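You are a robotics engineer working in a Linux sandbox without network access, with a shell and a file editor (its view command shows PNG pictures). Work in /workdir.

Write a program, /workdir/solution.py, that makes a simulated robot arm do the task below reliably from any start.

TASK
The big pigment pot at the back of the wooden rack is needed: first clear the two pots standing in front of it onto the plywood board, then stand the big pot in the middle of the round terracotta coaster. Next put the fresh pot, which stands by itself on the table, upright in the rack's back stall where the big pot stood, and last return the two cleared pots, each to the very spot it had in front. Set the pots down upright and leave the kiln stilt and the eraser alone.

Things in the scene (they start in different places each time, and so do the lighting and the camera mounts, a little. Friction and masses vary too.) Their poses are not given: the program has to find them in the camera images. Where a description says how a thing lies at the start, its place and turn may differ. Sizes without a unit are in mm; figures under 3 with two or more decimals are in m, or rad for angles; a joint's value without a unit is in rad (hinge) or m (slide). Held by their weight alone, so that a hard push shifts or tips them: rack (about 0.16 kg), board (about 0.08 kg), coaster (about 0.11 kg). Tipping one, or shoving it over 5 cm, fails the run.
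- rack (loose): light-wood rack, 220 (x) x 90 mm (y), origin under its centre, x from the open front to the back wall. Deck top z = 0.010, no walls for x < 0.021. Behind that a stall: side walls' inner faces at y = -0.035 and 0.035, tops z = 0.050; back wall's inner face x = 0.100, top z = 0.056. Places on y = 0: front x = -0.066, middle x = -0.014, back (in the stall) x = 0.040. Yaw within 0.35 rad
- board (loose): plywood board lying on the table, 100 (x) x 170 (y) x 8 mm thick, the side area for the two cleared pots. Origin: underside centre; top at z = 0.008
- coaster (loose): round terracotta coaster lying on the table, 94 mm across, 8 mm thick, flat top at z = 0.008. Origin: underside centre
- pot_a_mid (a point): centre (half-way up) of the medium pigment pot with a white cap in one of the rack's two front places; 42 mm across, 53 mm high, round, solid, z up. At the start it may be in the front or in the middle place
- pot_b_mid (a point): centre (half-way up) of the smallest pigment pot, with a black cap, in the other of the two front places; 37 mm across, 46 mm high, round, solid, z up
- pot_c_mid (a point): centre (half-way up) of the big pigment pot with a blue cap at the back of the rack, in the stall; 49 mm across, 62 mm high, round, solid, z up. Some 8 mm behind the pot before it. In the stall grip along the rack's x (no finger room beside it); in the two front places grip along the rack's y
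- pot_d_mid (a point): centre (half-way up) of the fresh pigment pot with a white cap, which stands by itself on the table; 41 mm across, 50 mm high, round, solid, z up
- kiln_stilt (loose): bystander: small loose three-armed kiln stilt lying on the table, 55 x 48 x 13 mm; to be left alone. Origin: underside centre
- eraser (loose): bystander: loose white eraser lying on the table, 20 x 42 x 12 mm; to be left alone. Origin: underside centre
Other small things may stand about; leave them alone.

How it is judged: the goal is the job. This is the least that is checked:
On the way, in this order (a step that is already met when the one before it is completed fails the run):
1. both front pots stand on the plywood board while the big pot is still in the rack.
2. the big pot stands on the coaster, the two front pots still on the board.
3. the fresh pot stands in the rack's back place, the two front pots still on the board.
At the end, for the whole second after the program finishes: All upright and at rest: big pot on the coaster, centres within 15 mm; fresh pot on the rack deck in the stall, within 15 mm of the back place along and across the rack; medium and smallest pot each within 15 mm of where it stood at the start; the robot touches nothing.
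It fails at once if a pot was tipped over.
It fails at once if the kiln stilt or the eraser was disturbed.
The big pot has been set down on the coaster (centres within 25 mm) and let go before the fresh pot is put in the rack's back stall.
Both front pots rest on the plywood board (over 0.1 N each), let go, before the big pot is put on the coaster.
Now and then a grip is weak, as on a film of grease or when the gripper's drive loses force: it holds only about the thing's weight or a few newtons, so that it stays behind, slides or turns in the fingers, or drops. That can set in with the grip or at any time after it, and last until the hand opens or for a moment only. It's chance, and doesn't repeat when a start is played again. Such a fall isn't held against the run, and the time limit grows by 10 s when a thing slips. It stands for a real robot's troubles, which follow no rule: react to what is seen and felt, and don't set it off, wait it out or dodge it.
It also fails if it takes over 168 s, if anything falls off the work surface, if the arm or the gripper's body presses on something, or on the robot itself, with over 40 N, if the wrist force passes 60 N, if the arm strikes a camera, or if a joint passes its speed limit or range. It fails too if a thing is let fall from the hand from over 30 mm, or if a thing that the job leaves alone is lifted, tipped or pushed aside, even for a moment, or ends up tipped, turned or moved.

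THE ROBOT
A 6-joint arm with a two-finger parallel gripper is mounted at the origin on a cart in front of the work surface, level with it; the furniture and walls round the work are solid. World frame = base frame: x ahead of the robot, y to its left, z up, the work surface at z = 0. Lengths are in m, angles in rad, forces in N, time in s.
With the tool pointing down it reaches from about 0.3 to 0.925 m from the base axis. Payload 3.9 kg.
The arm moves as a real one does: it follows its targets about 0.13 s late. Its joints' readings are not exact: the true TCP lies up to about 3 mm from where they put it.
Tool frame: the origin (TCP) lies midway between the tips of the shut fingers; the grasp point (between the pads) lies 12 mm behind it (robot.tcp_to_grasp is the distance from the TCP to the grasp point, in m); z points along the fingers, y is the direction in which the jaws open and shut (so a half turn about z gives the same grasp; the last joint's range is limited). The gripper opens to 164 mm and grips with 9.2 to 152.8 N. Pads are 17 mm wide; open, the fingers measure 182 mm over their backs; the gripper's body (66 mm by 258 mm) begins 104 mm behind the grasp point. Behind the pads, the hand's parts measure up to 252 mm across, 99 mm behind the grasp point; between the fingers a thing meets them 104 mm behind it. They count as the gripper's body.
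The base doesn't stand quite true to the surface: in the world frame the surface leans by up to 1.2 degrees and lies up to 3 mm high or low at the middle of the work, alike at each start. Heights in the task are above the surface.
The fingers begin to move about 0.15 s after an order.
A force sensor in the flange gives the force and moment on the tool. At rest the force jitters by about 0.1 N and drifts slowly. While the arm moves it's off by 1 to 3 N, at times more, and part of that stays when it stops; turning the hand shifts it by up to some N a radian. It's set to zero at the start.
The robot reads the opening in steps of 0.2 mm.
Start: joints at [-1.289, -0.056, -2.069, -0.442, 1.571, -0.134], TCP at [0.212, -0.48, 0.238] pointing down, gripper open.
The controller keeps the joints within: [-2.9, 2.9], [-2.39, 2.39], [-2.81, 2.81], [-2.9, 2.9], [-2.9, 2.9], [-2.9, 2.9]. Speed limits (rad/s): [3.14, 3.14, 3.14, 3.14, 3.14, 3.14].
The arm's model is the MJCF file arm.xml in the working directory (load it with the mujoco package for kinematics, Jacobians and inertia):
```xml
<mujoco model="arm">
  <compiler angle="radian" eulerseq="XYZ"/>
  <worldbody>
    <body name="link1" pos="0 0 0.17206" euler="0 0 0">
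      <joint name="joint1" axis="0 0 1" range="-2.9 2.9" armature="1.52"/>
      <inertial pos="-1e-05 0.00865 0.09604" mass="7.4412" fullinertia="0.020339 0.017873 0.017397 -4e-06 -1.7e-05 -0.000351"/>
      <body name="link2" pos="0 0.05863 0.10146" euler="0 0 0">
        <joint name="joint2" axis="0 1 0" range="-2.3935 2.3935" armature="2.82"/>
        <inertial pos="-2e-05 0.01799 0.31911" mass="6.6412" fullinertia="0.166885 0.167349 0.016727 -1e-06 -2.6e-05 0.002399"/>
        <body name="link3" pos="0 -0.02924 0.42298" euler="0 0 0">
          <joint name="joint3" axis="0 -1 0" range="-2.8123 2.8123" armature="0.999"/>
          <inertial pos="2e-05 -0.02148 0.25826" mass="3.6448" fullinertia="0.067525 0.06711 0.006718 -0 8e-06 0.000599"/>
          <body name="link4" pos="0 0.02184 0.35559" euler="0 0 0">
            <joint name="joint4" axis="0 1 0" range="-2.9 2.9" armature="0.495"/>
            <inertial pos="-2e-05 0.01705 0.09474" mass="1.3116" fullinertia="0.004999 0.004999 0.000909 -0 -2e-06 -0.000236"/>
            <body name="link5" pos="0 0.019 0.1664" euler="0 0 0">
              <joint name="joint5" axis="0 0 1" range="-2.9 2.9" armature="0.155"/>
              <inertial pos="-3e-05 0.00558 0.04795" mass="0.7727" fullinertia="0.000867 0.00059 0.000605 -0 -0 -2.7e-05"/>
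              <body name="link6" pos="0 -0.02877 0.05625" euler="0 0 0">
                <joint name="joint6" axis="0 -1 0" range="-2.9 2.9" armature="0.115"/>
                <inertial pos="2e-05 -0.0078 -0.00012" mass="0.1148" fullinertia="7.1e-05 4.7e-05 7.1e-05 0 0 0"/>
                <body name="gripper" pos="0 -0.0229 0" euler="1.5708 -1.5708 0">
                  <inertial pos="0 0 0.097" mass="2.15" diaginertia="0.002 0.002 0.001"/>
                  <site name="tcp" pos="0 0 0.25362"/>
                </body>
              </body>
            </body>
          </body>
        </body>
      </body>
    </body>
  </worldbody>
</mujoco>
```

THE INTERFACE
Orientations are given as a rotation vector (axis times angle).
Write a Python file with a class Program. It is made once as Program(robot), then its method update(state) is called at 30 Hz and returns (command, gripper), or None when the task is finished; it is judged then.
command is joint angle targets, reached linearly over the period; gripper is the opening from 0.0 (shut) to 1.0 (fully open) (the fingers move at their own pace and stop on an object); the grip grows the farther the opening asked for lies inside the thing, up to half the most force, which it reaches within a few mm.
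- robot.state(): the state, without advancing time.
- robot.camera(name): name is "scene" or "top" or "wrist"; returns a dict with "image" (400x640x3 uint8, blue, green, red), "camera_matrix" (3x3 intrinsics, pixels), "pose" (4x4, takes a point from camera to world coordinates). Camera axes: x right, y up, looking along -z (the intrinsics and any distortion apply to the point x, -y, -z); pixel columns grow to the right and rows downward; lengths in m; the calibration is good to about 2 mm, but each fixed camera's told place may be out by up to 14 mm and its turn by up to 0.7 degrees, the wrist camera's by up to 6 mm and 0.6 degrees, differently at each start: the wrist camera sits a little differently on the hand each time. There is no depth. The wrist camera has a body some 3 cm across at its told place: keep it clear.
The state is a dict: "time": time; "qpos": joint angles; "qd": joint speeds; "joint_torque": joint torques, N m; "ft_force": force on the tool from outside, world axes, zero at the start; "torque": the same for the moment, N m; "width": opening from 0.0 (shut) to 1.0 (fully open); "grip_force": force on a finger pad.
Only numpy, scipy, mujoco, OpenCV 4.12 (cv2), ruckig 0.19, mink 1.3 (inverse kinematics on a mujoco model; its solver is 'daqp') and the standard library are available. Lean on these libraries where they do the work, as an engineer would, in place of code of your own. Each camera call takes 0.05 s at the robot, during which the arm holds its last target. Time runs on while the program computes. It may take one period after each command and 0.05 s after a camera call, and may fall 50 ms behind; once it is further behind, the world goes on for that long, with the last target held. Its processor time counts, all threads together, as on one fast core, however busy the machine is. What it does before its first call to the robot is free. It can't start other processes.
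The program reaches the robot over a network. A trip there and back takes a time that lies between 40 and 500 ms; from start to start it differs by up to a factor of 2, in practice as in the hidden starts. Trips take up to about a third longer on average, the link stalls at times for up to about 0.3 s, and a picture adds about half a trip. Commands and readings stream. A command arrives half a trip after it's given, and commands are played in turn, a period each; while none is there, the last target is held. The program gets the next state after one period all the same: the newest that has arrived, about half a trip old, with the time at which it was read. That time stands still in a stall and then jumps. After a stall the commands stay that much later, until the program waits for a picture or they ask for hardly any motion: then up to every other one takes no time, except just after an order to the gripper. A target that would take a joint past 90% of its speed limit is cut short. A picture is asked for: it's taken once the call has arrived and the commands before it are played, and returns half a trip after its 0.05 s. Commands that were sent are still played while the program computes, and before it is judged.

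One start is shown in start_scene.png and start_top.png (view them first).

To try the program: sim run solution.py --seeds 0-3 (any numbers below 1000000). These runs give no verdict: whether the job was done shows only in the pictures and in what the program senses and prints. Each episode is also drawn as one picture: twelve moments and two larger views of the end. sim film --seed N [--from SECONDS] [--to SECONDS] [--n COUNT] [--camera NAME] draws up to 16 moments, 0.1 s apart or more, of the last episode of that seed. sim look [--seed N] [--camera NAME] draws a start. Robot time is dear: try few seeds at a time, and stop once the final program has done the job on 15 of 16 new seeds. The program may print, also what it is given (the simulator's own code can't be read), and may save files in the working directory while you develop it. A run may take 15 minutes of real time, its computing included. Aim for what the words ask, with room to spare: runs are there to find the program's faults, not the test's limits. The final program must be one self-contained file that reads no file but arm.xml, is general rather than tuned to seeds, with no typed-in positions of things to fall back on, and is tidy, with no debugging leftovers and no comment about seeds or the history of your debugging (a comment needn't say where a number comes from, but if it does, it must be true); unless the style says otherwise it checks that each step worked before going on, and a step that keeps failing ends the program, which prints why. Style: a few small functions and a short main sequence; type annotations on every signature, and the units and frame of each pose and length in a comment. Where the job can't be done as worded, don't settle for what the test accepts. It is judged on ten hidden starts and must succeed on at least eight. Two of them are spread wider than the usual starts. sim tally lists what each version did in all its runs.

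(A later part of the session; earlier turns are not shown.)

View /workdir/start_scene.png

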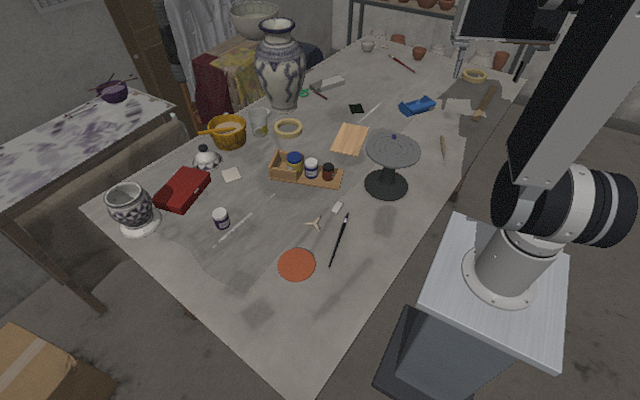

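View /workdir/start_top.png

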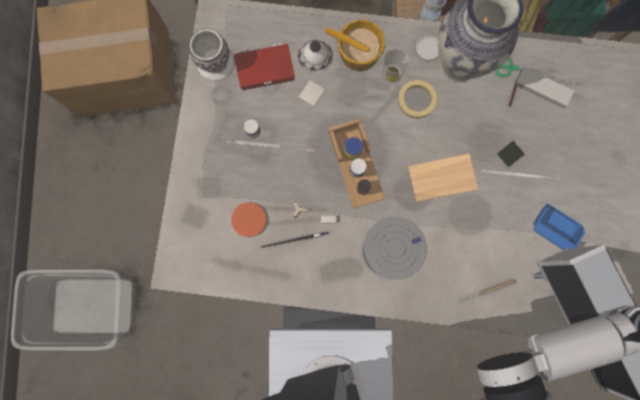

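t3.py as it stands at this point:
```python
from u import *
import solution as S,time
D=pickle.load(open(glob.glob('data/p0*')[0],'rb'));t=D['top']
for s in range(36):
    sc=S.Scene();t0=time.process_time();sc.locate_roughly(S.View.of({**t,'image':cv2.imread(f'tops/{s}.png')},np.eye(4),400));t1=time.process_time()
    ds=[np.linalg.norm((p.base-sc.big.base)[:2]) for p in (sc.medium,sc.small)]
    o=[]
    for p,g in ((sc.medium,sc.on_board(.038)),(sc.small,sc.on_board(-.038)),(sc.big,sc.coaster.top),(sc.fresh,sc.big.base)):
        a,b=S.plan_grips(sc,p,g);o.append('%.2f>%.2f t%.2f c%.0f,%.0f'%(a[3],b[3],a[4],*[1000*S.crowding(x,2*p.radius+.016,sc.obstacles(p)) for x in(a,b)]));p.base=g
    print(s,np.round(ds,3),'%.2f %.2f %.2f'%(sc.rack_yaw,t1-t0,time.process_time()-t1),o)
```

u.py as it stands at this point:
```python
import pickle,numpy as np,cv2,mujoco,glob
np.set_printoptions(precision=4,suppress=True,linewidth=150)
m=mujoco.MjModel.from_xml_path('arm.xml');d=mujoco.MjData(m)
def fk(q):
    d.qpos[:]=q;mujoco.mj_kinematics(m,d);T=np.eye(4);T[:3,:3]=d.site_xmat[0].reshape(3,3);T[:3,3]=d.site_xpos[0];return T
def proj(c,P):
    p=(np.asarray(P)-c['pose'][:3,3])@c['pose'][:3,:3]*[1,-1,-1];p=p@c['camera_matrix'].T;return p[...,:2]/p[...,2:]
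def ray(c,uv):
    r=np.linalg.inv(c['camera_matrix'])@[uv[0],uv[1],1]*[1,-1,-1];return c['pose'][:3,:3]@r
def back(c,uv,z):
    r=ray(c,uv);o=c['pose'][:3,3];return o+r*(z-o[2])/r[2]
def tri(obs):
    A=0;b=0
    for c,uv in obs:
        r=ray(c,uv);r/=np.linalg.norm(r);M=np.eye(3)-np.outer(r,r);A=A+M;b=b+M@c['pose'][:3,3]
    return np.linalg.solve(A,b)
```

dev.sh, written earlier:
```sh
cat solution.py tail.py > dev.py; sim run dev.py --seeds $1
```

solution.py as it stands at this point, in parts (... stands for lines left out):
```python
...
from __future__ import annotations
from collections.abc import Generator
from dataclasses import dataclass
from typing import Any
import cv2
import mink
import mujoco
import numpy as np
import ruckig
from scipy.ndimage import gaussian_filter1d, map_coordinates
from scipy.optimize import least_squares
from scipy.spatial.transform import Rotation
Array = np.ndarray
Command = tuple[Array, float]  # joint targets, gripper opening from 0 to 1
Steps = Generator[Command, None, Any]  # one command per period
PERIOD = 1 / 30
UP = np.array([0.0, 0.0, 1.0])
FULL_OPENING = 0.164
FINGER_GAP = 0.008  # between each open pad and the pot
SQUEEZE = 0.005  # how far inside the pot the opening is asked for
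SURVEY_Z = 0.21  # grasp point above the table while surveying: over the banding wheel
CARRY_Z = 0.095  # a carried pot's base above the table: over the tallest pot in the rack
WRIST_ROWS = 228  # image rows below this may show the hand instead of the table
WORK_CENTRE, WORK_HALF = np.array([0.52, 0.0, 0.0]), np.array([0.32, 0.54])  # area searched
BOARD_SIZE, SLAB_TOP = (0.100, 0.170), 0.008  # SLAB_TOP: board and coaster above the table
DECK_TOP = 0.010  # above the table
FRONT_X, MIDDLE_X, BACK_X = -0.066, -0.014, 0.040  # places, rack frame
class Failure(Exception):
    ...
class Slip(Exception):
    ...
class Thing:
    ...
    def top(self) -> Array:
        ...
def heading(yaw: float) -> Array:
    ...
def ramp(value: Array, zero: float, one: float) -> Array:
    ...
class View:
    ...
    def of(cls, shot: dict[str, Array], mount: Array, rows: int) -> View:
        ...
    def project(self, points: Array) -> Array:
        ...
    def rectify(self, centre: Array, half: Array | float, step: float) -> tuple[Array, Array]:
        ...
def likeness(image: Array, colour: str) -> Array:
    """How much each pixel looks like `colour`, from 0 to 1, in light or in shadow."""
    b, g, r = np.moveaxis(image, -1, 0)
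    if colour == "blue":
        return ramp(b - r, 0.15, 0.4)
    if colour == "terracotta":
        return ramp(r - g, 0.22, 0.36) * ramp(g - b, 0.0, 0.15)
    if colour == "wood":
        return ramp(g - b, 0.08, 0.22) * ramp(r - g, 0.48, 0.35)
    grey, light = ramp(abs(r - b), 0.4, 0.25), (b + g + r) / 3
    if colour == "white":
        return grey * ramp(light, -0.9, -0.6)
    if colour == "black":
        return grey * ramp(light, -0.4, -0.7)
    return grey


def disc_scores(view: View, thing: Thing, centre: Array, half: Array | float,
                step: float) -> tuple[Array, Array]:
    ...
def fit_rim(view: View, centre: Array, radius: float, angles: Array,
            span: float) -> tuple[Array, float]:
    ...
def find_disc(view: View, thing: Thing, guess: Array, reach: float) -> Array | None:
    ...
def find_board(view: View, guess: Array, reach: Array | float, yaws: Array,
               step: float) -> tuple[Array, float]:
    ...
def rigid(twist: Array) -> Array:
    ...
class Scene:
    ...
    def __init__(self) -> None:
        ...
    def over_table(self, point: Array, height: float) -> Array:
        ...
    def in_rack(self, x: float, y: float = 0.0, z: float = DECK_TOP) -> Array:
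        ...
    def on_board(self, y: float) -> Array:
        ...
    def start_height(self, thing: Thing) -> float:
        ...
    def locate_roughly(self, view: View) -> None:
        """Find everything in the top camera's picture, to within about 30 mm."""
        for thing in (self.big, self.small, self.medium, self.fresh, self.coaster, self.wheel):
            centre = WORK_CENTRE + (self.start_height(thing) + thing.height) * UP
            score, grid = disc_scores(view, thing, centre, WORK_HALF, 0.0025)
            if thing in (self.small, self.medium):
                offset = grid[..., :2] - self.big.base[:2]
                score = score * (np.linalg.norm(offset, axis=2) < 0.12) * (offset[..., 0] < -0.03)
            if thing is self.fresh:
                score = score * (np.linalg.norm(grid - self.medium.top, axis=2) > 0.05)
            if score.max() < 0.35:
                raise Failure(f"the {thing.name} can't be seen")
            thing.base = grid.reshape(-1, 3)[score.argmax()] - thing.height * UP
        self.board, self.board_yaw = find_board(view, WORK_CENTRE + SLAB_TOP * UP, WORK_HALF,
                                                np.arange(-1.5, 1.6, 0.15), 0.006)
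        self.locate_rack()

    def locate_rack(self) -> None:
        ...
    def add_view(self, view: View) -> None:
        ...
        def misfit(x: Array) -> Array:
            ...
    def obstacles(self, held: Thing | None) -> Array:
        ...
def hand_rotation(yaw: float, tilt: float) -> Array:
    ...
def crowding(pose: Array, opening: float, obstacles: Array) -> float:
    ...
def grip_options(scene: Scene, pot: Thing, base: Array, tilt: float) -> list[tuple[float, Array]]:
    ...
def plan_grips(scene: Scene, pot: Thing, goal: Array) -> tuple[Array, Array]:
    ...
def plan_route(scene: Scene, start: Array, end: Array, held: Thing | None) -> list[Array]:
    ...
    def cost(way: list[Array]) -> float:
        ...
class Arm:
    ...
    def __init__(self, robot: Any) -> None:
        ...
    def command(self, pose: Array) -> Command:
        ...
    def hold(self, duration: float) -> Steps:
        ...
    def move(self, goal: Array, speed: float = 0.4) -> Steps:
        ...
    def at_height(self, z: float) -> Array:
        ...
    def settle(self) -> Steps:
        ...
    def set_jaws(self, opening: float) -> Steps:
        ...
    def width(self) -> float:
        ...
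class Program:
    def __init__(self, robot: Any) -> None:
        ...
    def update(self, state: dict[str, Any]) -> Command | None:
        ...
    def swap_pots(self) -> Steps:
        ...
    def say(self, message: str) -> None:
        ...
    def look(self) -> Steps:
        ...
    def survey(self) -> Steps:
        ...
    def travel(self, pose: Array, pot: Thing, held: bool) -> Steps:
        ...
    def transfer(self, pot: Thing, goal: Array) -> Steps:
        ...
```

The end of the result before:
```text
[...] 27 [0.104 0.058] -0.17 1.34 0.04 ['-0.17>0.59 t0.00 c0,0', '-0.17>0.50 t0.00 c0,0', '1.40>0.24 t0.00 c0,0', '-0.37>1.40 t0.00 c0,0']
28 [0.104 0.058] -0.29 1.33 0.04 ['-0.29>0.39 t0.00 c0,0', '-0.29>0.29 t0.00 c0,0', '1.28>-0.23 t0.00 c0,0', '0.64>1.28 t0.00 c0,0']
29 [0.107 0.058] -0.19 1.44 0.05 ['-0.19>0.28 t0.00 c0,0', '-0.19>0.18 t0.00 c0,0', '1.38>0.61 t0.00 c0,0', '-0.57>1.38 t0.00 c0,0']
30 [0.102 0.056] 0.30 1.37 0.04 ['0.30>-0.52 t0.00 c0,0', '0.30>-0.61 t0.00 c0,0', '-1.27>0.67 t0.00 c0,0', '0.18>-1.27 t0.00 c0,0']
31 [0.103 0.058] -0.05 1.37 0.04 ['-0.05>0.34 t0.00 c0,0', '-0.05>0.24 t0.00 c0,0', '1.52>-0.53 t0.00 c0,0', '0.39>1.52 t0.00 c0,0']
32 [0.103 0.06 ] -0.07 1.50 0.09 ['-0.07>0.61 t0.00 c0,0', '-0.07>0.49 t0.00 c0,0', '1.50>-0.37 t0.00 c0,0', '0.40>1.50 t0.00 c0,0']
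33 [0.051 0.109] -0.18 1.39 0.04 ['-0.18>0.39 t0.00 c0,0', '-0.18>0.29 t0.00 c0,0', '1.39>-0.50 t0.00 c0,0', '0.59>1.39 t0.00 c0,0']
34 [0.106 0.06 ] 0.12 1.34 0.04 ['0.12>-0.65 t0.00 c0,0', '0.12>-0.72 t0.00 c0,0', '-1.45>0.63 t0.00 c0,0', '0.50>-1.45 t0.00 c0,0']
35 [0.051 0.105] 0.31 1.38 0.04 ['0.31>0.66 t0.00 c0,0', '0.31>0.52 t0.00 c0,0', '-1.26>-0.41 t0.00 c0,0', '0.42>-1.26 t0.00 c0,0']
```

```bash
cd /workdir; python - <<'E'
s=open('solution.py').read()
s=s.replace("ramp(light, -0.9, -0.6)","ramp(light, -0.75, -0.45)")
s=s.replace("""            if thing is self.fresh:
                score = score * (np.linalg.norm(grid - self.medium.top, axis=2) > 0.05)
""","""            for other in self.pots:
                if other.base is not None:
                    score = score * (np.linalg.norm(grid - other.top, axis=2) > 0.035)
""")
open('solution.py','w').write(s)
E
OMP_NUM_THREADS=1 python t3.py | cut -c1-24 | paste - - - -; time bash dev.sh 4
```

```text
0 [0.053 0.11 ] -0.30 1.	1 [0.052 0.108] 0.33 1.7	2 [0.053 0.108] 0.07 1.3	3 [0.104 0.058] 0.29 1.7
4 [0.106 0.058] -0.24 2.	5 [0.054 0.109] -0.16 2.	6 [0.055 0.11 ] -0.30 2.	7 [0.107 0.06 ] -0.19 1.
8 [0.102 0.056] 0.22 1.4	9 [0.104 0.058] -0.17 1.	10 [0.102 0.056] -0.20 1	11 [0.056 0.111] -0.11 1
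12 [0.102 0.057] -0.22 1	13 [0.05  0.109] -0.14 1	14 [0.053 0.107] 0.28 1.	15 [0.054 0.111] -0.34 1
16 [0.054 0.109] 0.28 1.	17 [0.055 0.113] -0.04 1	18 [0.102 0.056] 0.20 2.	19 [0.1   0.055] 0.05 2.
20 [0.051 0.106] 0.14 1.	21 [0.103 0.057] -0.32 1	22 [0.103 0.055] 0.07 1.	23 [0.049 0.106] -0.26 1
24 [0.108 0.06 ] 0.02 1.	25 [0.053 0.108] -0.12 1	26 [0.103 0.058] 0.24 1.	27 [0.104 0.058] -0.17 1
28 [0.104 0.058] -0.29 1	29 [0.107 0.058] -0.19 1	30 [0.102 0.056] 0.30 1.	31 [0.103 0.058] -0.05 1
32 [0.103 0.06 ] -0.07 1	33 [0.051 0.109] -0.18 1	34 [0.106 0.06 ] 0.12 1.	35 [0.051 0.105] 0.31 1.
seed 4: ran (87.81 s, 0.64 s of it while the program computed)
  peaks (forces smoothed over 0.04 s; joint_speed as a share of its limit): {'wrist_N': 12.71, 'joint_speed': 0.7}
  printed:
      11.6 s  medium pot [ 0.502 -0.068  0.037 -0.119  0.   ] [0.367 0.373 0.037 0.794 0.   ]
      14.4 s  seen [0.4 0.3 0. ]
      16.2 s  grip 0.0399 76.3
      20.1 s  carried 0.0399 76.3
      22.7 s  touch -2.8
      24.5 s  placed [ 1.1  0.9 -0. ]
      24.5 s  smallest pot [ 0.553 -0.08   0.032 -0.269  0.   ] [0.353 0.299 0.033 0.702 0.   ]
      27.0 s  seen [0.8 0.4 0. ]
      28.9 s  grip 0.0347 76.3
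      32.6 s  carried 0.0347 76.3
      35.5 s  touch -3.0
      37.5 s  placed [1.  0.8 0. ]
      37.5 s  big pot [ 0.604 -0.096  0.041  1.302  0.   ] [0.606 0.287 0.039 0.442 0.   ]
      39.7 s  seen [-0.1  0.3  0. ]
      41.6 s  grip 0.0475 76.4
      45.3 s  carried 0.0475 76.4
      48.0 s  touch -3.6
      50.0 s  placed [1.8 1.  0. ]
      50.0 s  fresh pot [ 0.505 -0.198  0.026 -0.373  0.   ] [ 0.604 -0.096  0.034  1.302  0.   ]
      52.4 s  seen [-0.5  0.8  0. ]
      54.4 s  grip 0.0386 76.2
      58.1 s  carried 0.0386 76.2
      60.4 s  touch -1.4
      62.2 s  placed [ 1. -0.  0.]
      62.2 s  smallest pot [0.354 0.299 0.033 0.702 0.   ] [ 0.553 -0.08   0.032 -0.269  0.   ]
      64.4 s  seen [ 0.1 -0.1  0. ]
      66.2 s  grip 0.0347 76.4
      70.2 s  carried 0.0347 76.4
      72.4 s  touch 1.0
      74.2 s  placed [0.2 0.3 0. ]
      74.2 s  medium pot [0.368 0.374 0.037 0.794 0.   ] [ 0.502 -0.068  0.037 -0.119  0.   ]
      76.5 s  seen [-0.  0.  0.]
      78.3 s  grip 0.0398 76.4
      82.3 s  carried 0.0398 76.4
      84.4 s  touch 0.8
      86.1 s  placed [ 0.3  0.2 -0. ]
    Done: all four pots were seen standing in their places.
    table [-0.0037 -0.012  -0.0007] mount [-0.0012 -0.0026  0.0016] wheel [ 0.3566 -0.1526  0.1454] n 17
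    data/r_1799218743789.pkl
seed 4 drawn, picture: /workdir/pics/film_3_4.png
1 run

real	4m14.969s
user	0m0.044s
sys	0m0.021s
```

View /workdir/pics/film_3_4.png

```bash
cd /workdir; cat > show.py <<'E'
from u import *
import sys
f=sys.argv[1];L=pickle.load(open(f,'rb'));a=int(sys.argv[2]);b=int(sys.argv[3]);crop=len(sys.argv)>4
sh=L['shots'][a:b];out=[]
for k,(i,n,c) in enumerate(sh):
    im=c['image']
    im=cv2.resize(im[130:260,250:440],None,fx=2,fy=2,interpolation=cv2.INTER_CUBIC) if crop else im[:300].copy()
    cv2.putText(im,'%d %.1f'%(a+k,L['st'][min(i,len(L['st'])-1)]['time']),(3,15),0,.55,(0,0,255),2);out.append(im)
w=5 if crop else 3
while len(out)%w: out.append(out[0]*0)
cv2.imwrite('m.png',np.vstack([np.hstack(out[i:i+w]) for i in range(0,len(out),w)]))
print(len(L['shots']))
E
python show.py data/r_1799218743789.pkl 7 37 c; python -c "
from u import *
L=pickle.load(open('data/r_1799218743789.pkl','rb'))
for s in L['st']:
  if 15.5<s['time']<16.4 or 21.2<s['time']<23.4: print('%.2f z %.4f %.4f open %.4f w %.4f g %.1f'%(s['time'],s['pose'][2],fk(s['qpos'])[2,3]+.0115,s['open'],s['width']*.164,s['grip_force']),s['ft_force'])
"; python -c "import matplotlib"
```

View /workdir/m.png

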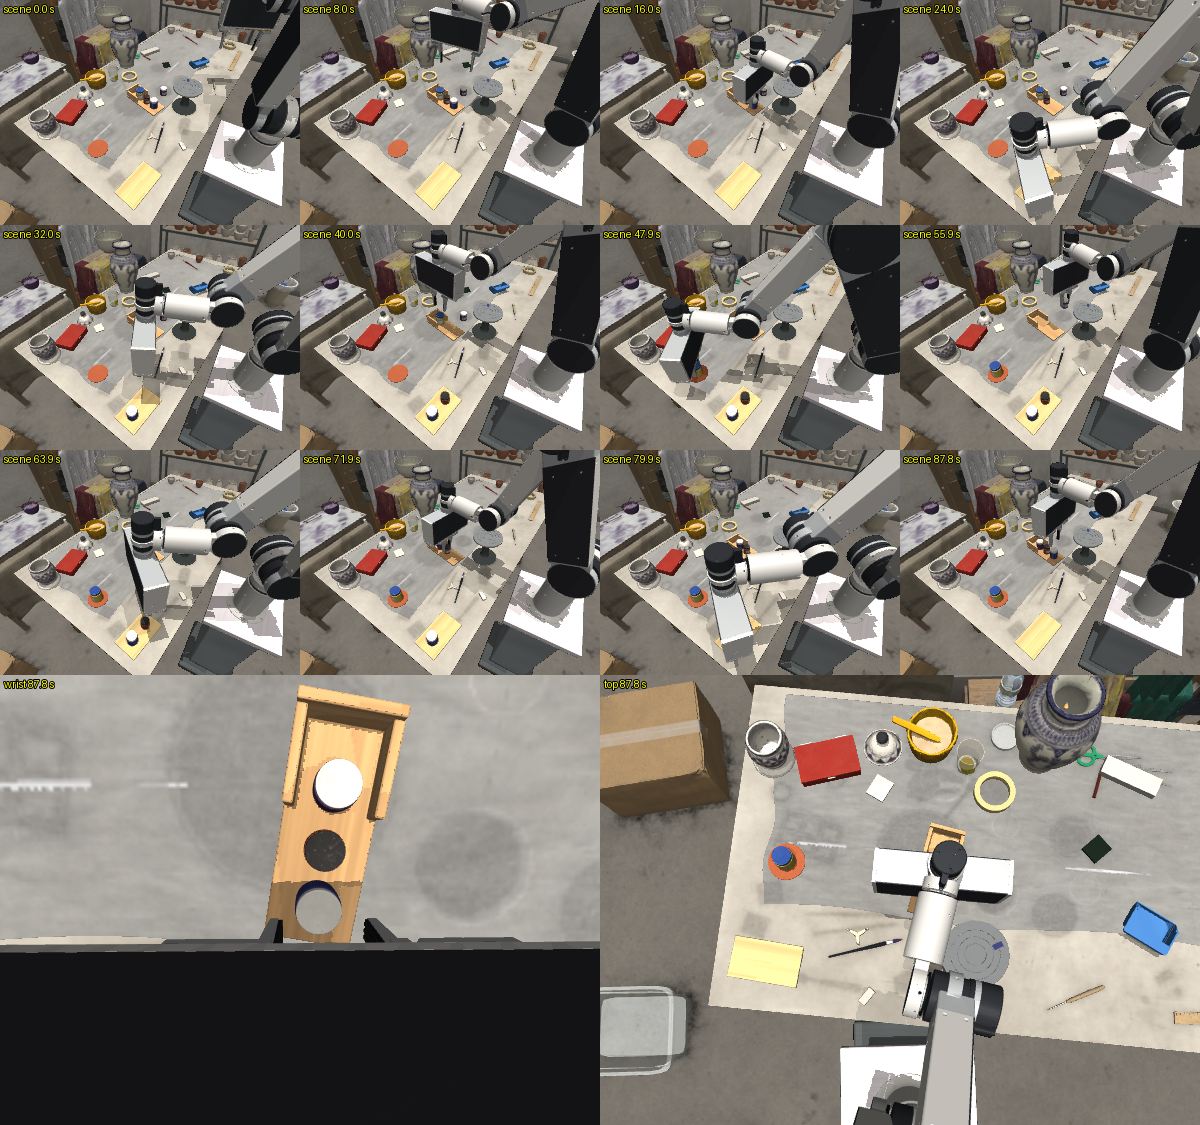

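```text
37
15.53 z 0.0375 0.0393 open 0.0580 w 0.0580 g 0.0 [ 3.2883 -1.8133 -0.8815]
15.56 z 0.0375 0.0385 open 0.0580 w 0.0580 g 0.0 [ 3.4046 -1.9104 -0.7439]
15.58 z 0.0375 0.0381 open 0.0580 w 0.0580 g 0.0 [ 3.3364 -1.471  -0.2592]
15.62 z 0.0375 0.0379 open 0.0580 w 0.0580 g 0.0 [ 3.3492 -1.5626 -0.0331]
15.65 z 0.0375 0.0378 open 0.0580 w 0.0580 g 0.0 [ 3.4694 -1.3889  0.297 ]
15.68 z 0.0375 0.0378 open 0.0370 w 0.0580 g 0.0 [ 3.5239 -1.6825  0.5525]
15.71 z 0.0375 0.0378 open 0.0370 w 0.0580 g 0.0 [ 3.2142 -1.8502  0.4444]
15.76 z 0.0375 0.0378 open 0.0370 w 0.0580 g 0.0 [ 3.675  -1.2239  0.6019]
15.79 z 0.0375 0.0378 open 0.0370 w 0.0580 g 0.0 [ 3.0038 -1.4685  0.88  ]
15.82 z 0.0375 0.0378 open 0.0370 w 0.0580 g 0.0 [ 3.2058 -1.5472  0.2247]
15.86 z 0.0375 0.0377 open 0.0370 w 0.0580 g 0.0 [ 3.0797 -1.6989  0.8641]
15.89 z 0.0375 0.0377 open 0.0370 w 0.0580 g 0.0 [ 3.4198 -1.7453  0.3381]
15.92 z 0.0375 0.0377 open 0.0370 w 0.0580 g 0.0 [ 3.4438 -1.4876  0.269 ]
15.96 z 0.0375 0.0377 open 0.0370 w 0.0557 g 0.0 [ 3.3734 -1.3845  0.4403]
15.98 z 0.0375 0.0377 open 0.0370 w 0.0529 g 0.0 [ 3.3472 -1.5562  0.4703]
15.98 z 0.0375 0.0377 open 0.0370 w 0.0529 g 0.0 [ 3.3472 -1.5562  0.4703]
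15.98 z 0.0375 0.0377 open 0.0370 w 0.0529 g 0.0 [ 3.3472 -1.5562  0.4703]
16.09 z 0.0375 0.0376 open 0.0370 w 0.0401 g 46.3 [ 2.9756 -1.5519  1.4133]
16.11 z 0.0375 0.0376 open 0.0370 w 0.0399 g 76.4 [ 3.2371 -1.4789  0.7305]
16.15 z 0.0375 0.0376 open 0.0370 w 0.0399 g 76.3 [ 2.8998 -1.7456  1.0913]
16.18 z 0.0375 0.0376 open 0.0370 w 0.0399 g 76.3 [ 3.0118 -1.4603  1.6227]
16.22 z 0.0375 0.0376 open 0.0370 w 0.0399 g 76.3 [ 2.8227 -1.6225  1.3276]
16.26 z 0.0375 0.0376 open 0.0370 w 0.0399 g 76.3 [ 3.0381 -1.606   1.9513]
21.21 z 0.0417 0.0430 open 0.0370 w 0.0399 g 76.3 [ 6.1046 -0.2594 -1.6281]
21.24 z 0.0417 0.0425 open 0.0370 w 0.0399 g 76.3 [ 6.0748  0.0287 -0.8728]
21.27 z 0.0417 0.0423 open 0.0370 w 0.0399 g 76.3 [ 5.8535  0.4048 -0.673 ]
21.30 z 0.0417 0.0422 open 0.0370 w 0.0399 g 76.3 [ 5.9506 -0.0981 -0.6908]
21.34 z 0.0417 0.0421 open 0.0370 w 0.0399 g 76.3 [ 6.1168  0.097  -0.7675]
21.37 z 0.0417 0.0421 open 0.0370 w 0.0399 g 76.3 [ 5.9902  0.2772 -0.6855]
21.40 z 0.0417 0.0421 open 0.0370 w 0.0399 g 76.3 [ 5.9    -0.1163 -0.7091]
21.43 z 0.0415 0.0421 open 0.0370 w 0.0399 g 76.3 [ 5.8941 -0.1797 -0.4057]
21.47 z 0.0413 0.0421 open 0.0370 w 0.0399 g 76.3 [ 6.1606 -0.1853 -0.2591]
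21.51 z 0.0411 0.0420 open 0.0370 w 0.0399 g 76.3 [ 6.1539  0.5063 -0.5162]
21.53 z 0.0409 0.0420 open 0.0370 w 0.0399 g 76.3 [ 6.0013 -0.1812 -0.584 ]
21.57 z 0.0407 0.0419 open 0.0370 w 0.0399 g 76.3 [ 6.0289 -0.2276 -0.5197]
21.61 z 0.0405 0.0418 open 0.0370 w 0.0399 g 76.3 [ 5.857  -0.0133 -0.385 ]
21.64 z 0.0403 0.0417 open 0.0370 w 0.0399 g 76.3 [ 5.8572  0.0695 -0.7615]
21.67 z 0.0401 0.0416 open 0.0370 w 0.0399 g 76.3 [ 5.8348  0.1549 -0.2164]
21.69 z 0.0399 0.0414 open 0.0370 w 0.0399 g 76.3 [ 5.8557  0.2512 -0.1106]
21.74 z 0.0397 0.0411 open 0.0370 w 0.0399 g 76.3 [ 5.929   0.428  -0.3262]
21.77 z 0.0395 0.0410 open 0.0370 w 0.0399 g 76.3 [ 6.148   0.3163 -0.4239]
21.81 z 0.0393 0.0407 open 0.0370 w 0.0399 g 76.3 [ 6.0708  0.1245 -0.1631]
21.83 z 0.0391 0.0406 open 0.0370 w 0.0399 g 76.3 [ 5.8215  0.256  -0.4885]
21.88 z 0.0389 0.0403 open 0.0370 w 0.0399 g 76.3 [ 6.0009  0.1036 -0.5079]
21.90 z 0.0387 0.0401 open 0.0370 w 0.0399 g 76.3 [ 6.2651  0.1735 -0.3732]
21.93 z 0.0385 0.0399 open 0.0370 w 0.0399 g 76.3 [ 5.9864 -0.05   -0.0516]
21.98 z 0.0383 0.0396 open 0.0370 w 0.0399 g 76.3 [ 6.1278  0.0865 -0.0448]
22.00 z 0.0381 0.0395 open 0.0370 w 0.0399 g 76.3 [ 6.3573  0.1988 -0.2296]
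22.03 z 0.0379 0.0393 open 0.0370 w 0.0399 g 76.3 [ 6.6349  0.8415 -0.7998]
22.07 z 0.0377 0.0391 open 0.0370 w 0.0399 g 76.3 [ 6.4079  0.0909 -0.3084]
22.10 z 0.0375 0.0389 open 0.0370 w 0.0399 g 76.3 [ 6.1338  0.1298 -0.2191]
22.14 z 0.0373 0.0386 open 0.0370 w 0.0399 g 76.3 [ 6.4143  0.2716 -0.5062]
22.17 z 0.0371 0.0385 open 0.0370 w 0.0399 g 76.3 [ 6.3223  0.408  -0.5252]
22.20 z 0.0369 0.0383 open 0.0370 w 0.0399 g 76.3 [ 6.1761  0.0631 -0.5417]
22.23 z 0.0367 0.0381 open 0.0370 w 0.0399 g 76.3 [ 6.2903  0.1737 -0.5813]
22.26 z 0.0365 0.0380 open 0.0370 w 0.0399 g 76.3 [ 6.6362  0.5202 -0.5176]
22.31 z 0.0363 0.0376 open 0.0370 w 0.0399 g 76.3 [ 6.3346  0.6488 -0.8046]
22.33 z 0.0361 0.0375 open 0.0370 w 0.0399 g 76.3 [ 6.2093  0.1632 -0.7973]
22.37 z 0.0359 0.0373 open 0.0370 w 0.0399 g 76.3 [ 7.118   0.5881 -0.657 ]
22.41 z 0.0357 0.0370 open 0.0370 w 0.0399 g 76.3 [ 6.1008  0.837  -0.5319]
22.42 z 0.0355 0.0370 open 0.0370 w 0.0399 g 76.3 [ 6.1898  0.4468 -0.6043]
22.47 z 0.0353 0.0367 open 0.0370 w 0.0399 g 76.3 [ 6.0362  0.3049 -0.5802]
22.50 z 0.0351 0.0365 open 0.0370 w 0.0399 g 76.3 [ 6.2958  0.4761 -0.5208]
22.53 z 0.0349 0.0363 open 0.0370 w 0.0399 g 76.3 [ 6.3956  0.5468 -0.769 ]
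22.57 z 0.0347 0.0361 open 0.0370 w 0.0399 g 76.3 [ 6.1039  0.1532 -0.4659]
22.61 z 0.0345 0.0358 open 0.0370 w 0.0399 g 76.3 [ 6.3482  0.1634 -0.8572]
22.63 z 0.0343 0.0357 open 0.0370 w 0.0399 g 76.3 [ 5.8647 -0.0193 -0.398 ]
22.68 z 0.0341 0.0354 open 0.0370 w 0.0399 g 76.3 [ 6.2724  0.0965 -0.7859]
22.70 z 0.0339 0.0353 open 0.0370 w 0.0399 g 76.3 [ 5.9297  0.3553 -0.5388]
22.73 z 0.0339 0.0352 open 0.0370 w 0.0399 g 76.3 [ 5.4367 -0.8078  3.0466]
22.77 z 0.0342 0.0352 open 0.0370 w 0.0399 g 76.3 [ 4.9119 -0.5128  5.1615]
22.80 z 0.0346 0.0351 open 0.0370 w 0.0399 g 76.3 [ 4.2667 -1.1206  7.6019]
22.84 z 0.0349 0.0351 open 0.0370 w 0.0399 g 76.3 [ 4.4321 -1.2908  9.8565]
22.87 z 0.0349 0.0351 open 0.0370 w 0.0399 g 76.3 [ 4.1793 -1.3626 11.0292]
22.91 z 0.0349 0.0351 open 0.0580 w 0.0399 g 76.3 [ 4.549  -1.4889 11.1714]
22.94 z 0.0349 0.0351 open 0.0580 w 0.0399 g 76.3 [ 4.4794 -1.7447 10.3218]
22.97 z 0.0349 0.0351 open 0.0580 w 0.0399 g 76.3 [ 4.4399 -1.5025 10.6473]
22.98 z 0.0349 0.0351 open 0.0580 w 0.0399 g 76.3 [ 4.6148 -1.833  10.2525]
23.04 z 0.0349 0.0351 open 0.0580 w 0.0399 g 76.3 [ 5.8309 -0.0517  8.1061]
23.06 z 0.0349 0.0351 open 0.0580 w 0.0399 g 76.3 [6.232  0.2311 7.3137]
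23.11 z 0.0349 0.0351 open 0.0580 w 0.0399 g 76.3 [7.3372 0.8671 6.5708]
23.12 z 0.0349 0.0352 open 0.0580 w 0.0399 g 76.3 [7.447  0.9138 6.1133]
23.17 z 0.0349 0.0350 open 0.0580 w 0.0417 g 0.0 [ 6.4685 -0.3939 -0.0143]
23.20 z 0.0349 0.0347 open 0.0580 w 0.0450 g 0.0 [ 6.4272 -0.1448  0.0811]
23.24 z 0.0349 0.0345 open 0.0580 w 0.0502 g 0.0 [ 6.1832 -0.1907  0.408 ]
23.27 z 0.0349 0.0345 open 0.0580 w 0.0541 g 0.0 [ 6.2523 -0.1016  0.4356]
23.31 z 0.0349 0.0345 open 0.0580 w 0.0560 g 0.0 [6.2315 0.2174 0.4136]
23.33 z 0.0349 0.0345 open 0.0580 w 0.0568 g 0.0 [6.5166 0.0279 0.4484]
23.35 z 0.0349 0.0345 open 0.0580 w 0.0572 g 0.0 [ 6.1704 -0.05    0.4431]
Traceback (most recent call last):
  File "<string>", line 1, in <module>
    import matplotlib
ModuleNotFoundError: No module named 'matplotlib'
```

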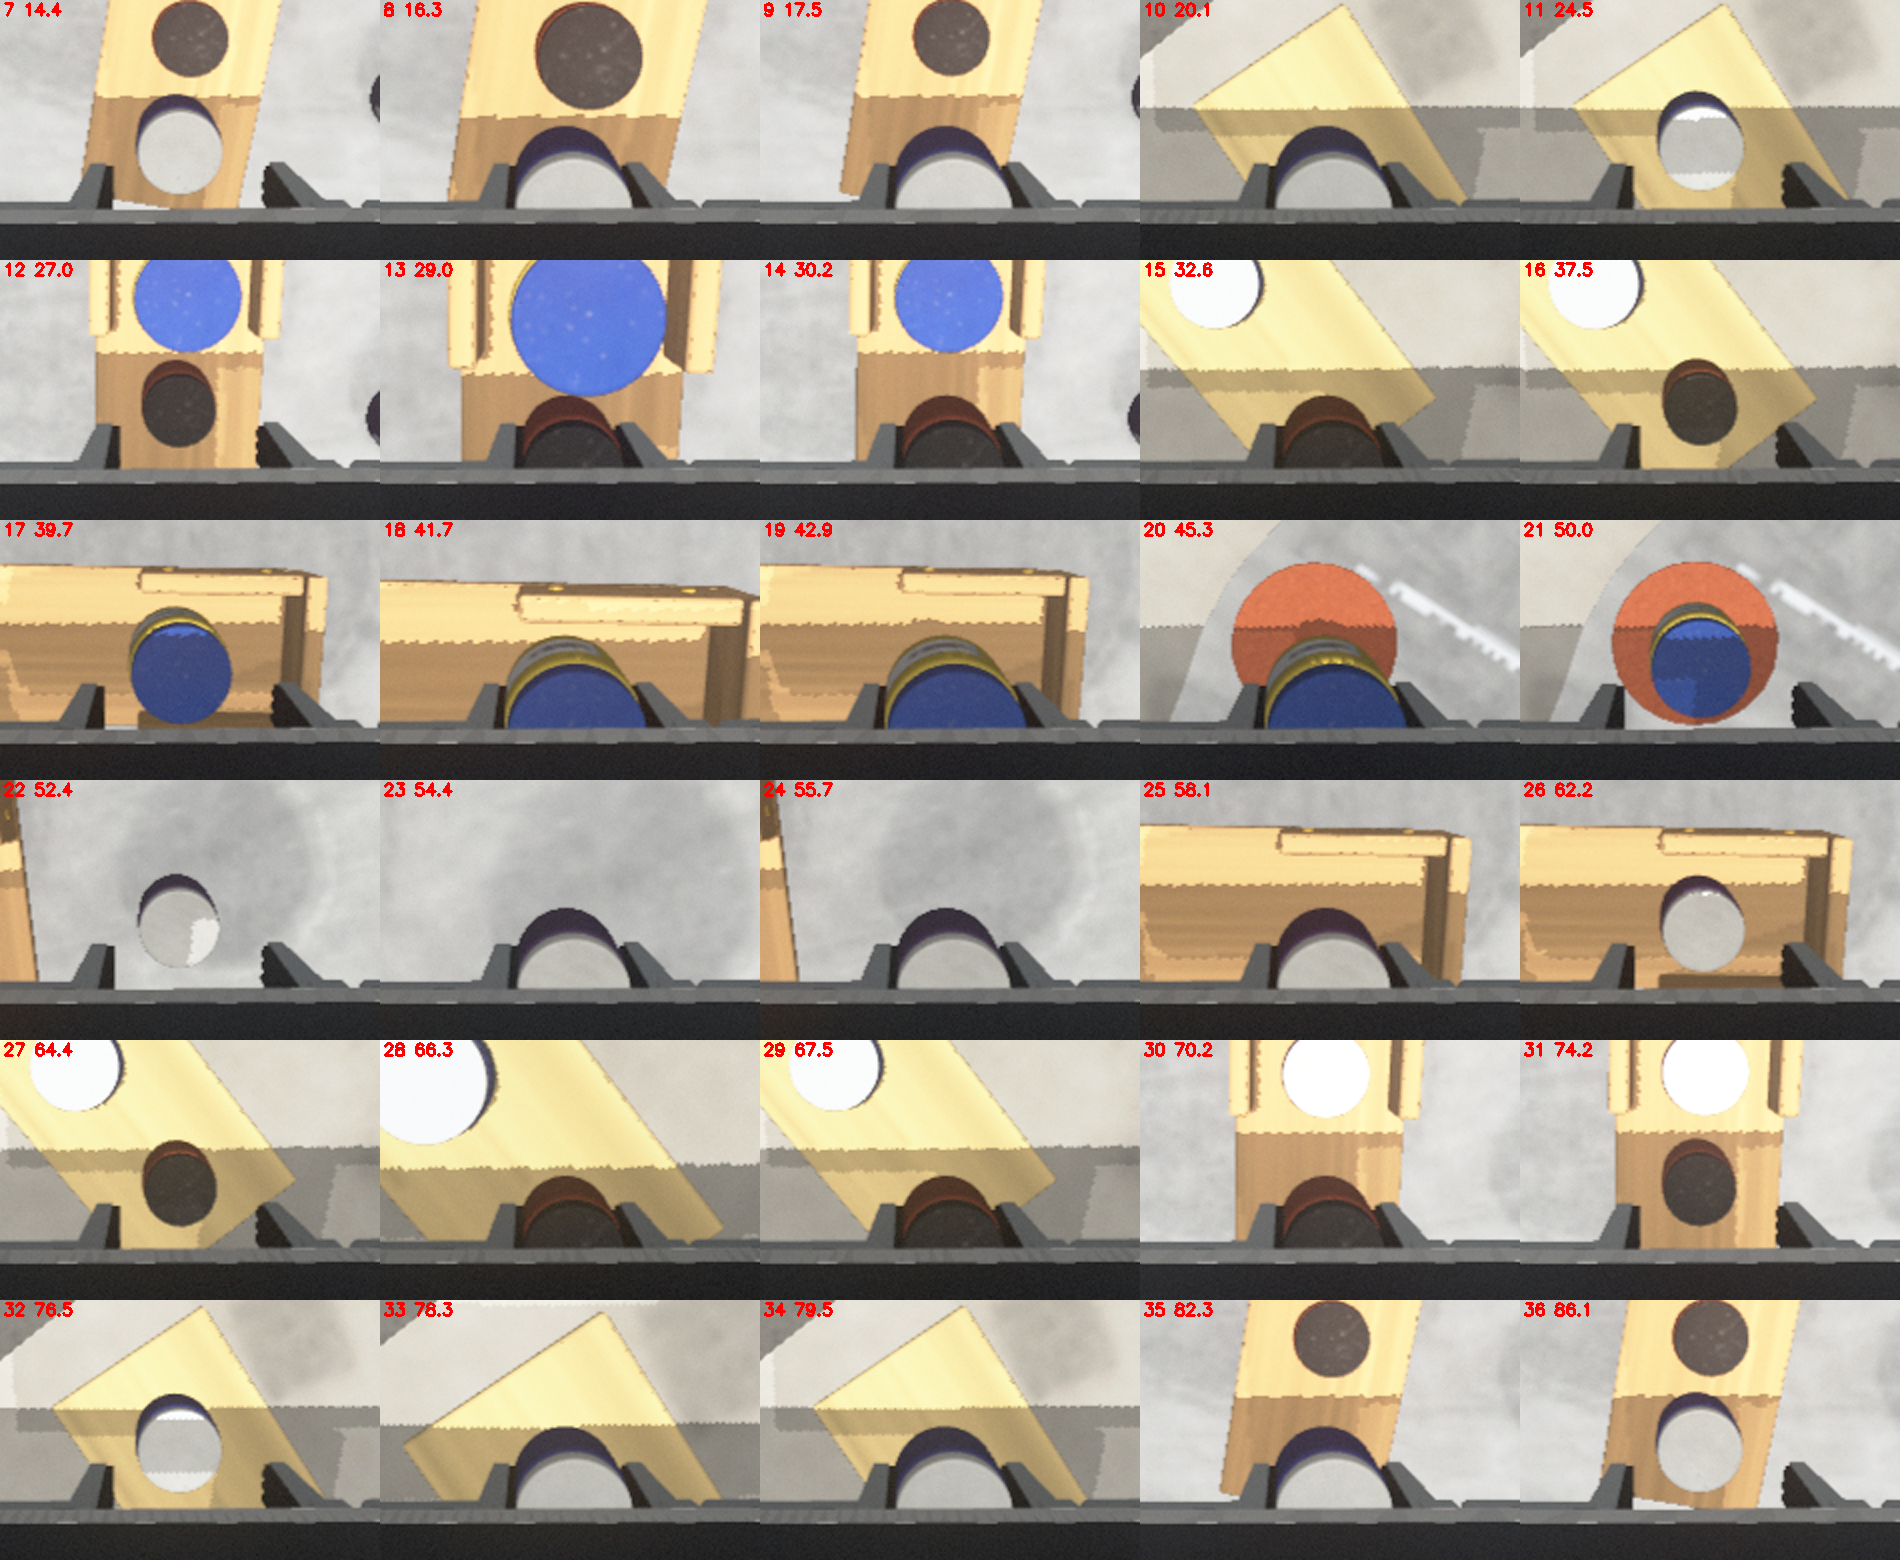

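```bash
cd /workdir; time bash dev.sh 20-23
```

```text
seed 20: ran (43.28 s, 1.36 s of it while the program computed)
  peaks (forces smoothed over 0.04 s; joint_speed as a share of its limit): {'wrist_N': 14.19, 'joint_speed': 0.7}
  printed:
      12.4 s  smallest pot [ 0.492 -0.133  0.038  0.146  0.   ] [0.405 0.362 0.035 0.729 0.   ]
      16.0 s  seen [ 0.1 -0.5  0. ]
      17.9 s  grip 0.0347 76.4
      22.5 s  carried 0.0347 76.4
      25.1 s  touch -1.8
      26.9 s  placed [ 1.6 -0.2  0. ]
      26.9 s  medium pot [ 0.544 -0.127  0.043  0.146  0.   ] [0.403 0.286 0.039 0.617 0.   ]
      29.1 s  seen [ 0.7 -0.4  0. ]
      31.2 s  grip 0.0399 76.4
      35.3 s  carried 0.0399 76.4
      37.7 s  touch 0.0
      39.6 s  placed [ 1.3 -0.8 -0. ]
      39.6 s  big pot [ 0.597 -0.118  0.048 -1.424  0.   ] [ 0.454 -0.416  0.045 -0.741  0.   ]
    Stopped: no pot.
    table [ 0.0015  0.01   -0.0007] mount [ 0.0026 -0.0005 -0.0011] wheel [ 0.3553 -0.1533  0.1496] n 15
    data/r_1799218896213.pkl
seed 21: ran (84.47 s, 1.0 s of it while the program computed)
  peaks (forces smoothed over 0.04 s; joint_speed as a share of its limit): {'wrist_N': 18.2, 'joint_speed': 0.7}
  printed:
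      11.9 s  medium pot [ 0.463 -0.015  0.042  0.292  0.   ] [0.563 0.297 0.04  0.485 0.   ]
      14.4 s  seen [ 0.1 -0.4  0. ]
      16.4 s  grip 0.0401 76.4
      19.9 s  carried 0.0401 76.4
      22.8 s  touch -4.2
      24.6 s  placed [ 1.8  0.5 -0. ]
      24.6 s  smallest pot [ 0.512 -0.034  0.038 -0.158  0.   ] [0.545 0.223 0.036 0.389 0.   ]
      26.6 s  seen [ 0.1 -0.2  0. ]
      28.5 s  grip 0.0347 76.4
      31.7 s  carried 0.0347 76.4
      34.5 s  touch -3.6
      36.3 s  placed [1.8 0.1 0. ]
      36.3 s  big pot [ 0.564 -0.047  0.047  1.263  0.   ] [ 0.496 -0.411  0.045 -0.692  0.   ]
      38.1 s  seen [0.7 0.9 0. ]
      40.0 s  grip 0.0473 76.4
      43.8 s  carried 0.0473 76.4
      45.5 s  touch 3.0
      47.2 s  placed [-0.7  0.4 -0. ]
      47.2 s  fresh pot [0.407 0.234 0.031 0.522 0.   ] [ 0.564 -0.047  0.04   1.263  0.   ]
      50.8 s  seen [0.1 0.1 0. ]
      53.0 s  grip 0.0386 76.4
      56.6 s  carried 0.0386 76.4
      59.0 s  touch -1.2
      60.8 s  placed [ 1.4 -0.6 -0. ]
      60.8 s  smallest pot [0.547 0.223 0.036 0.388 0.   ] [ 0.512 -0.034  0.038 -0.158  0.   ]
      62.7 s  seen [0. 0. 0.]
      64.7 s  grip 0.0347 76.4
      67.8 s  carried 0.0347 76.4
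      69.9 s  touch 1.0
      71.7 s  placed [-0.  -0.6  0. ]
      71.7 s  medium pot [0.565 0.297 0.04  0.485 0.   ] [ 0.463 -0.015  0.042  0.292  0.   ]
      73.6 s  seen [ 0.1 -0.1  0. ]
      75.5 s  grip 0.0399 76.4
      78.9 s  carried 0.0399 76.4
      80.9 s  touch 1.4
      82.8 s  placed [ 0.4 -0.9 -0. ]
    Done: all four pots were seen standing in their places.
    table [ 0.0013 -0.0015  0.001 ] mount [ 0.0035 -0.0019 -0.0012] wheel [ 0.3558 -0.1525  0.1484] n 13
    data/r_1799218959450.pkl
seed 22: ran (13.82 s, 0.82 s of it while the program computed)
  peaks (forces smoothed over 0.04 s; joint_speed as a share of its limit): {'wrist_N': 5.3, 'joint_speed': 0.7}
  printed:
    Stopped: the plywood board can't be seen.
    table [-0.001  -0.0071 -0.0003] mount [0.001  0.0012 0.0009] wheel [ 0.356  -0.1533  0.1473] n 14
    data/r_1799218845244.pkl
seed 23: ran (36.93 s, 1.13 s of it while the program computed)
  peaks (forces smoothed over 0.04 s; joint_speed as a share of its limit): {'wrist_N': 9.49, 'joint_speed': 0.72}
  printed:
      12.1 s  smallest pot [ 0.599 -0.036  0.039 -0.26   0.   ] [0.671 0.167 0.036 0.245 0.   ]
      15.1 s  seen [0.3 0.2 0. ]
      16.9 s  grip 0.0345 76.4
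      19.8 s  carried 0.0345 76.4
      22.2 s  touch -2.2
      24.0 s  placed [1.1 0.1 0. ]
      24.0 s  medium pot [ 0.649 -0.05   0.043 -0.26   0.   ] [0.657 0.093 0.04  0.14  0.   ]
      25.4 s  seen [0.4 0.  0. ]
      27.2 s  grip 0.0401 76.3
      29.7 s  carried 0.0401 76.2
      32.1 s  touch -1.8
      33.9 s  placed [ 1.2  0.3 -0. ]
      33.9 s  big pot [ 0.7   -0.062  0.048  1.311  0.   ] [0.454 0.272 0.046 0.539 0.   ]
    Stopped: no pot.
    table [ 0.0026 -0.0054 -0.0017] mount [ 0.0011  0.0014 -0.0013] wheel [ 0.3552 -0.1522  0.1507] n 17
    data/r_1799218898278.pkl
seed 20 drawn, picture: /workdir/pics/film_7_20.png
seed 21 drawn, picture: /workdir/pics/film_7_21.png
seed 22 drawn, picture: /workdir/pics/film_7_22.png
seed 23 drawn, picture: /workdir/pics/film_7_23.png
4 run

real	3m25.724s
user	0m0.048s
sys	0m0.012s
```

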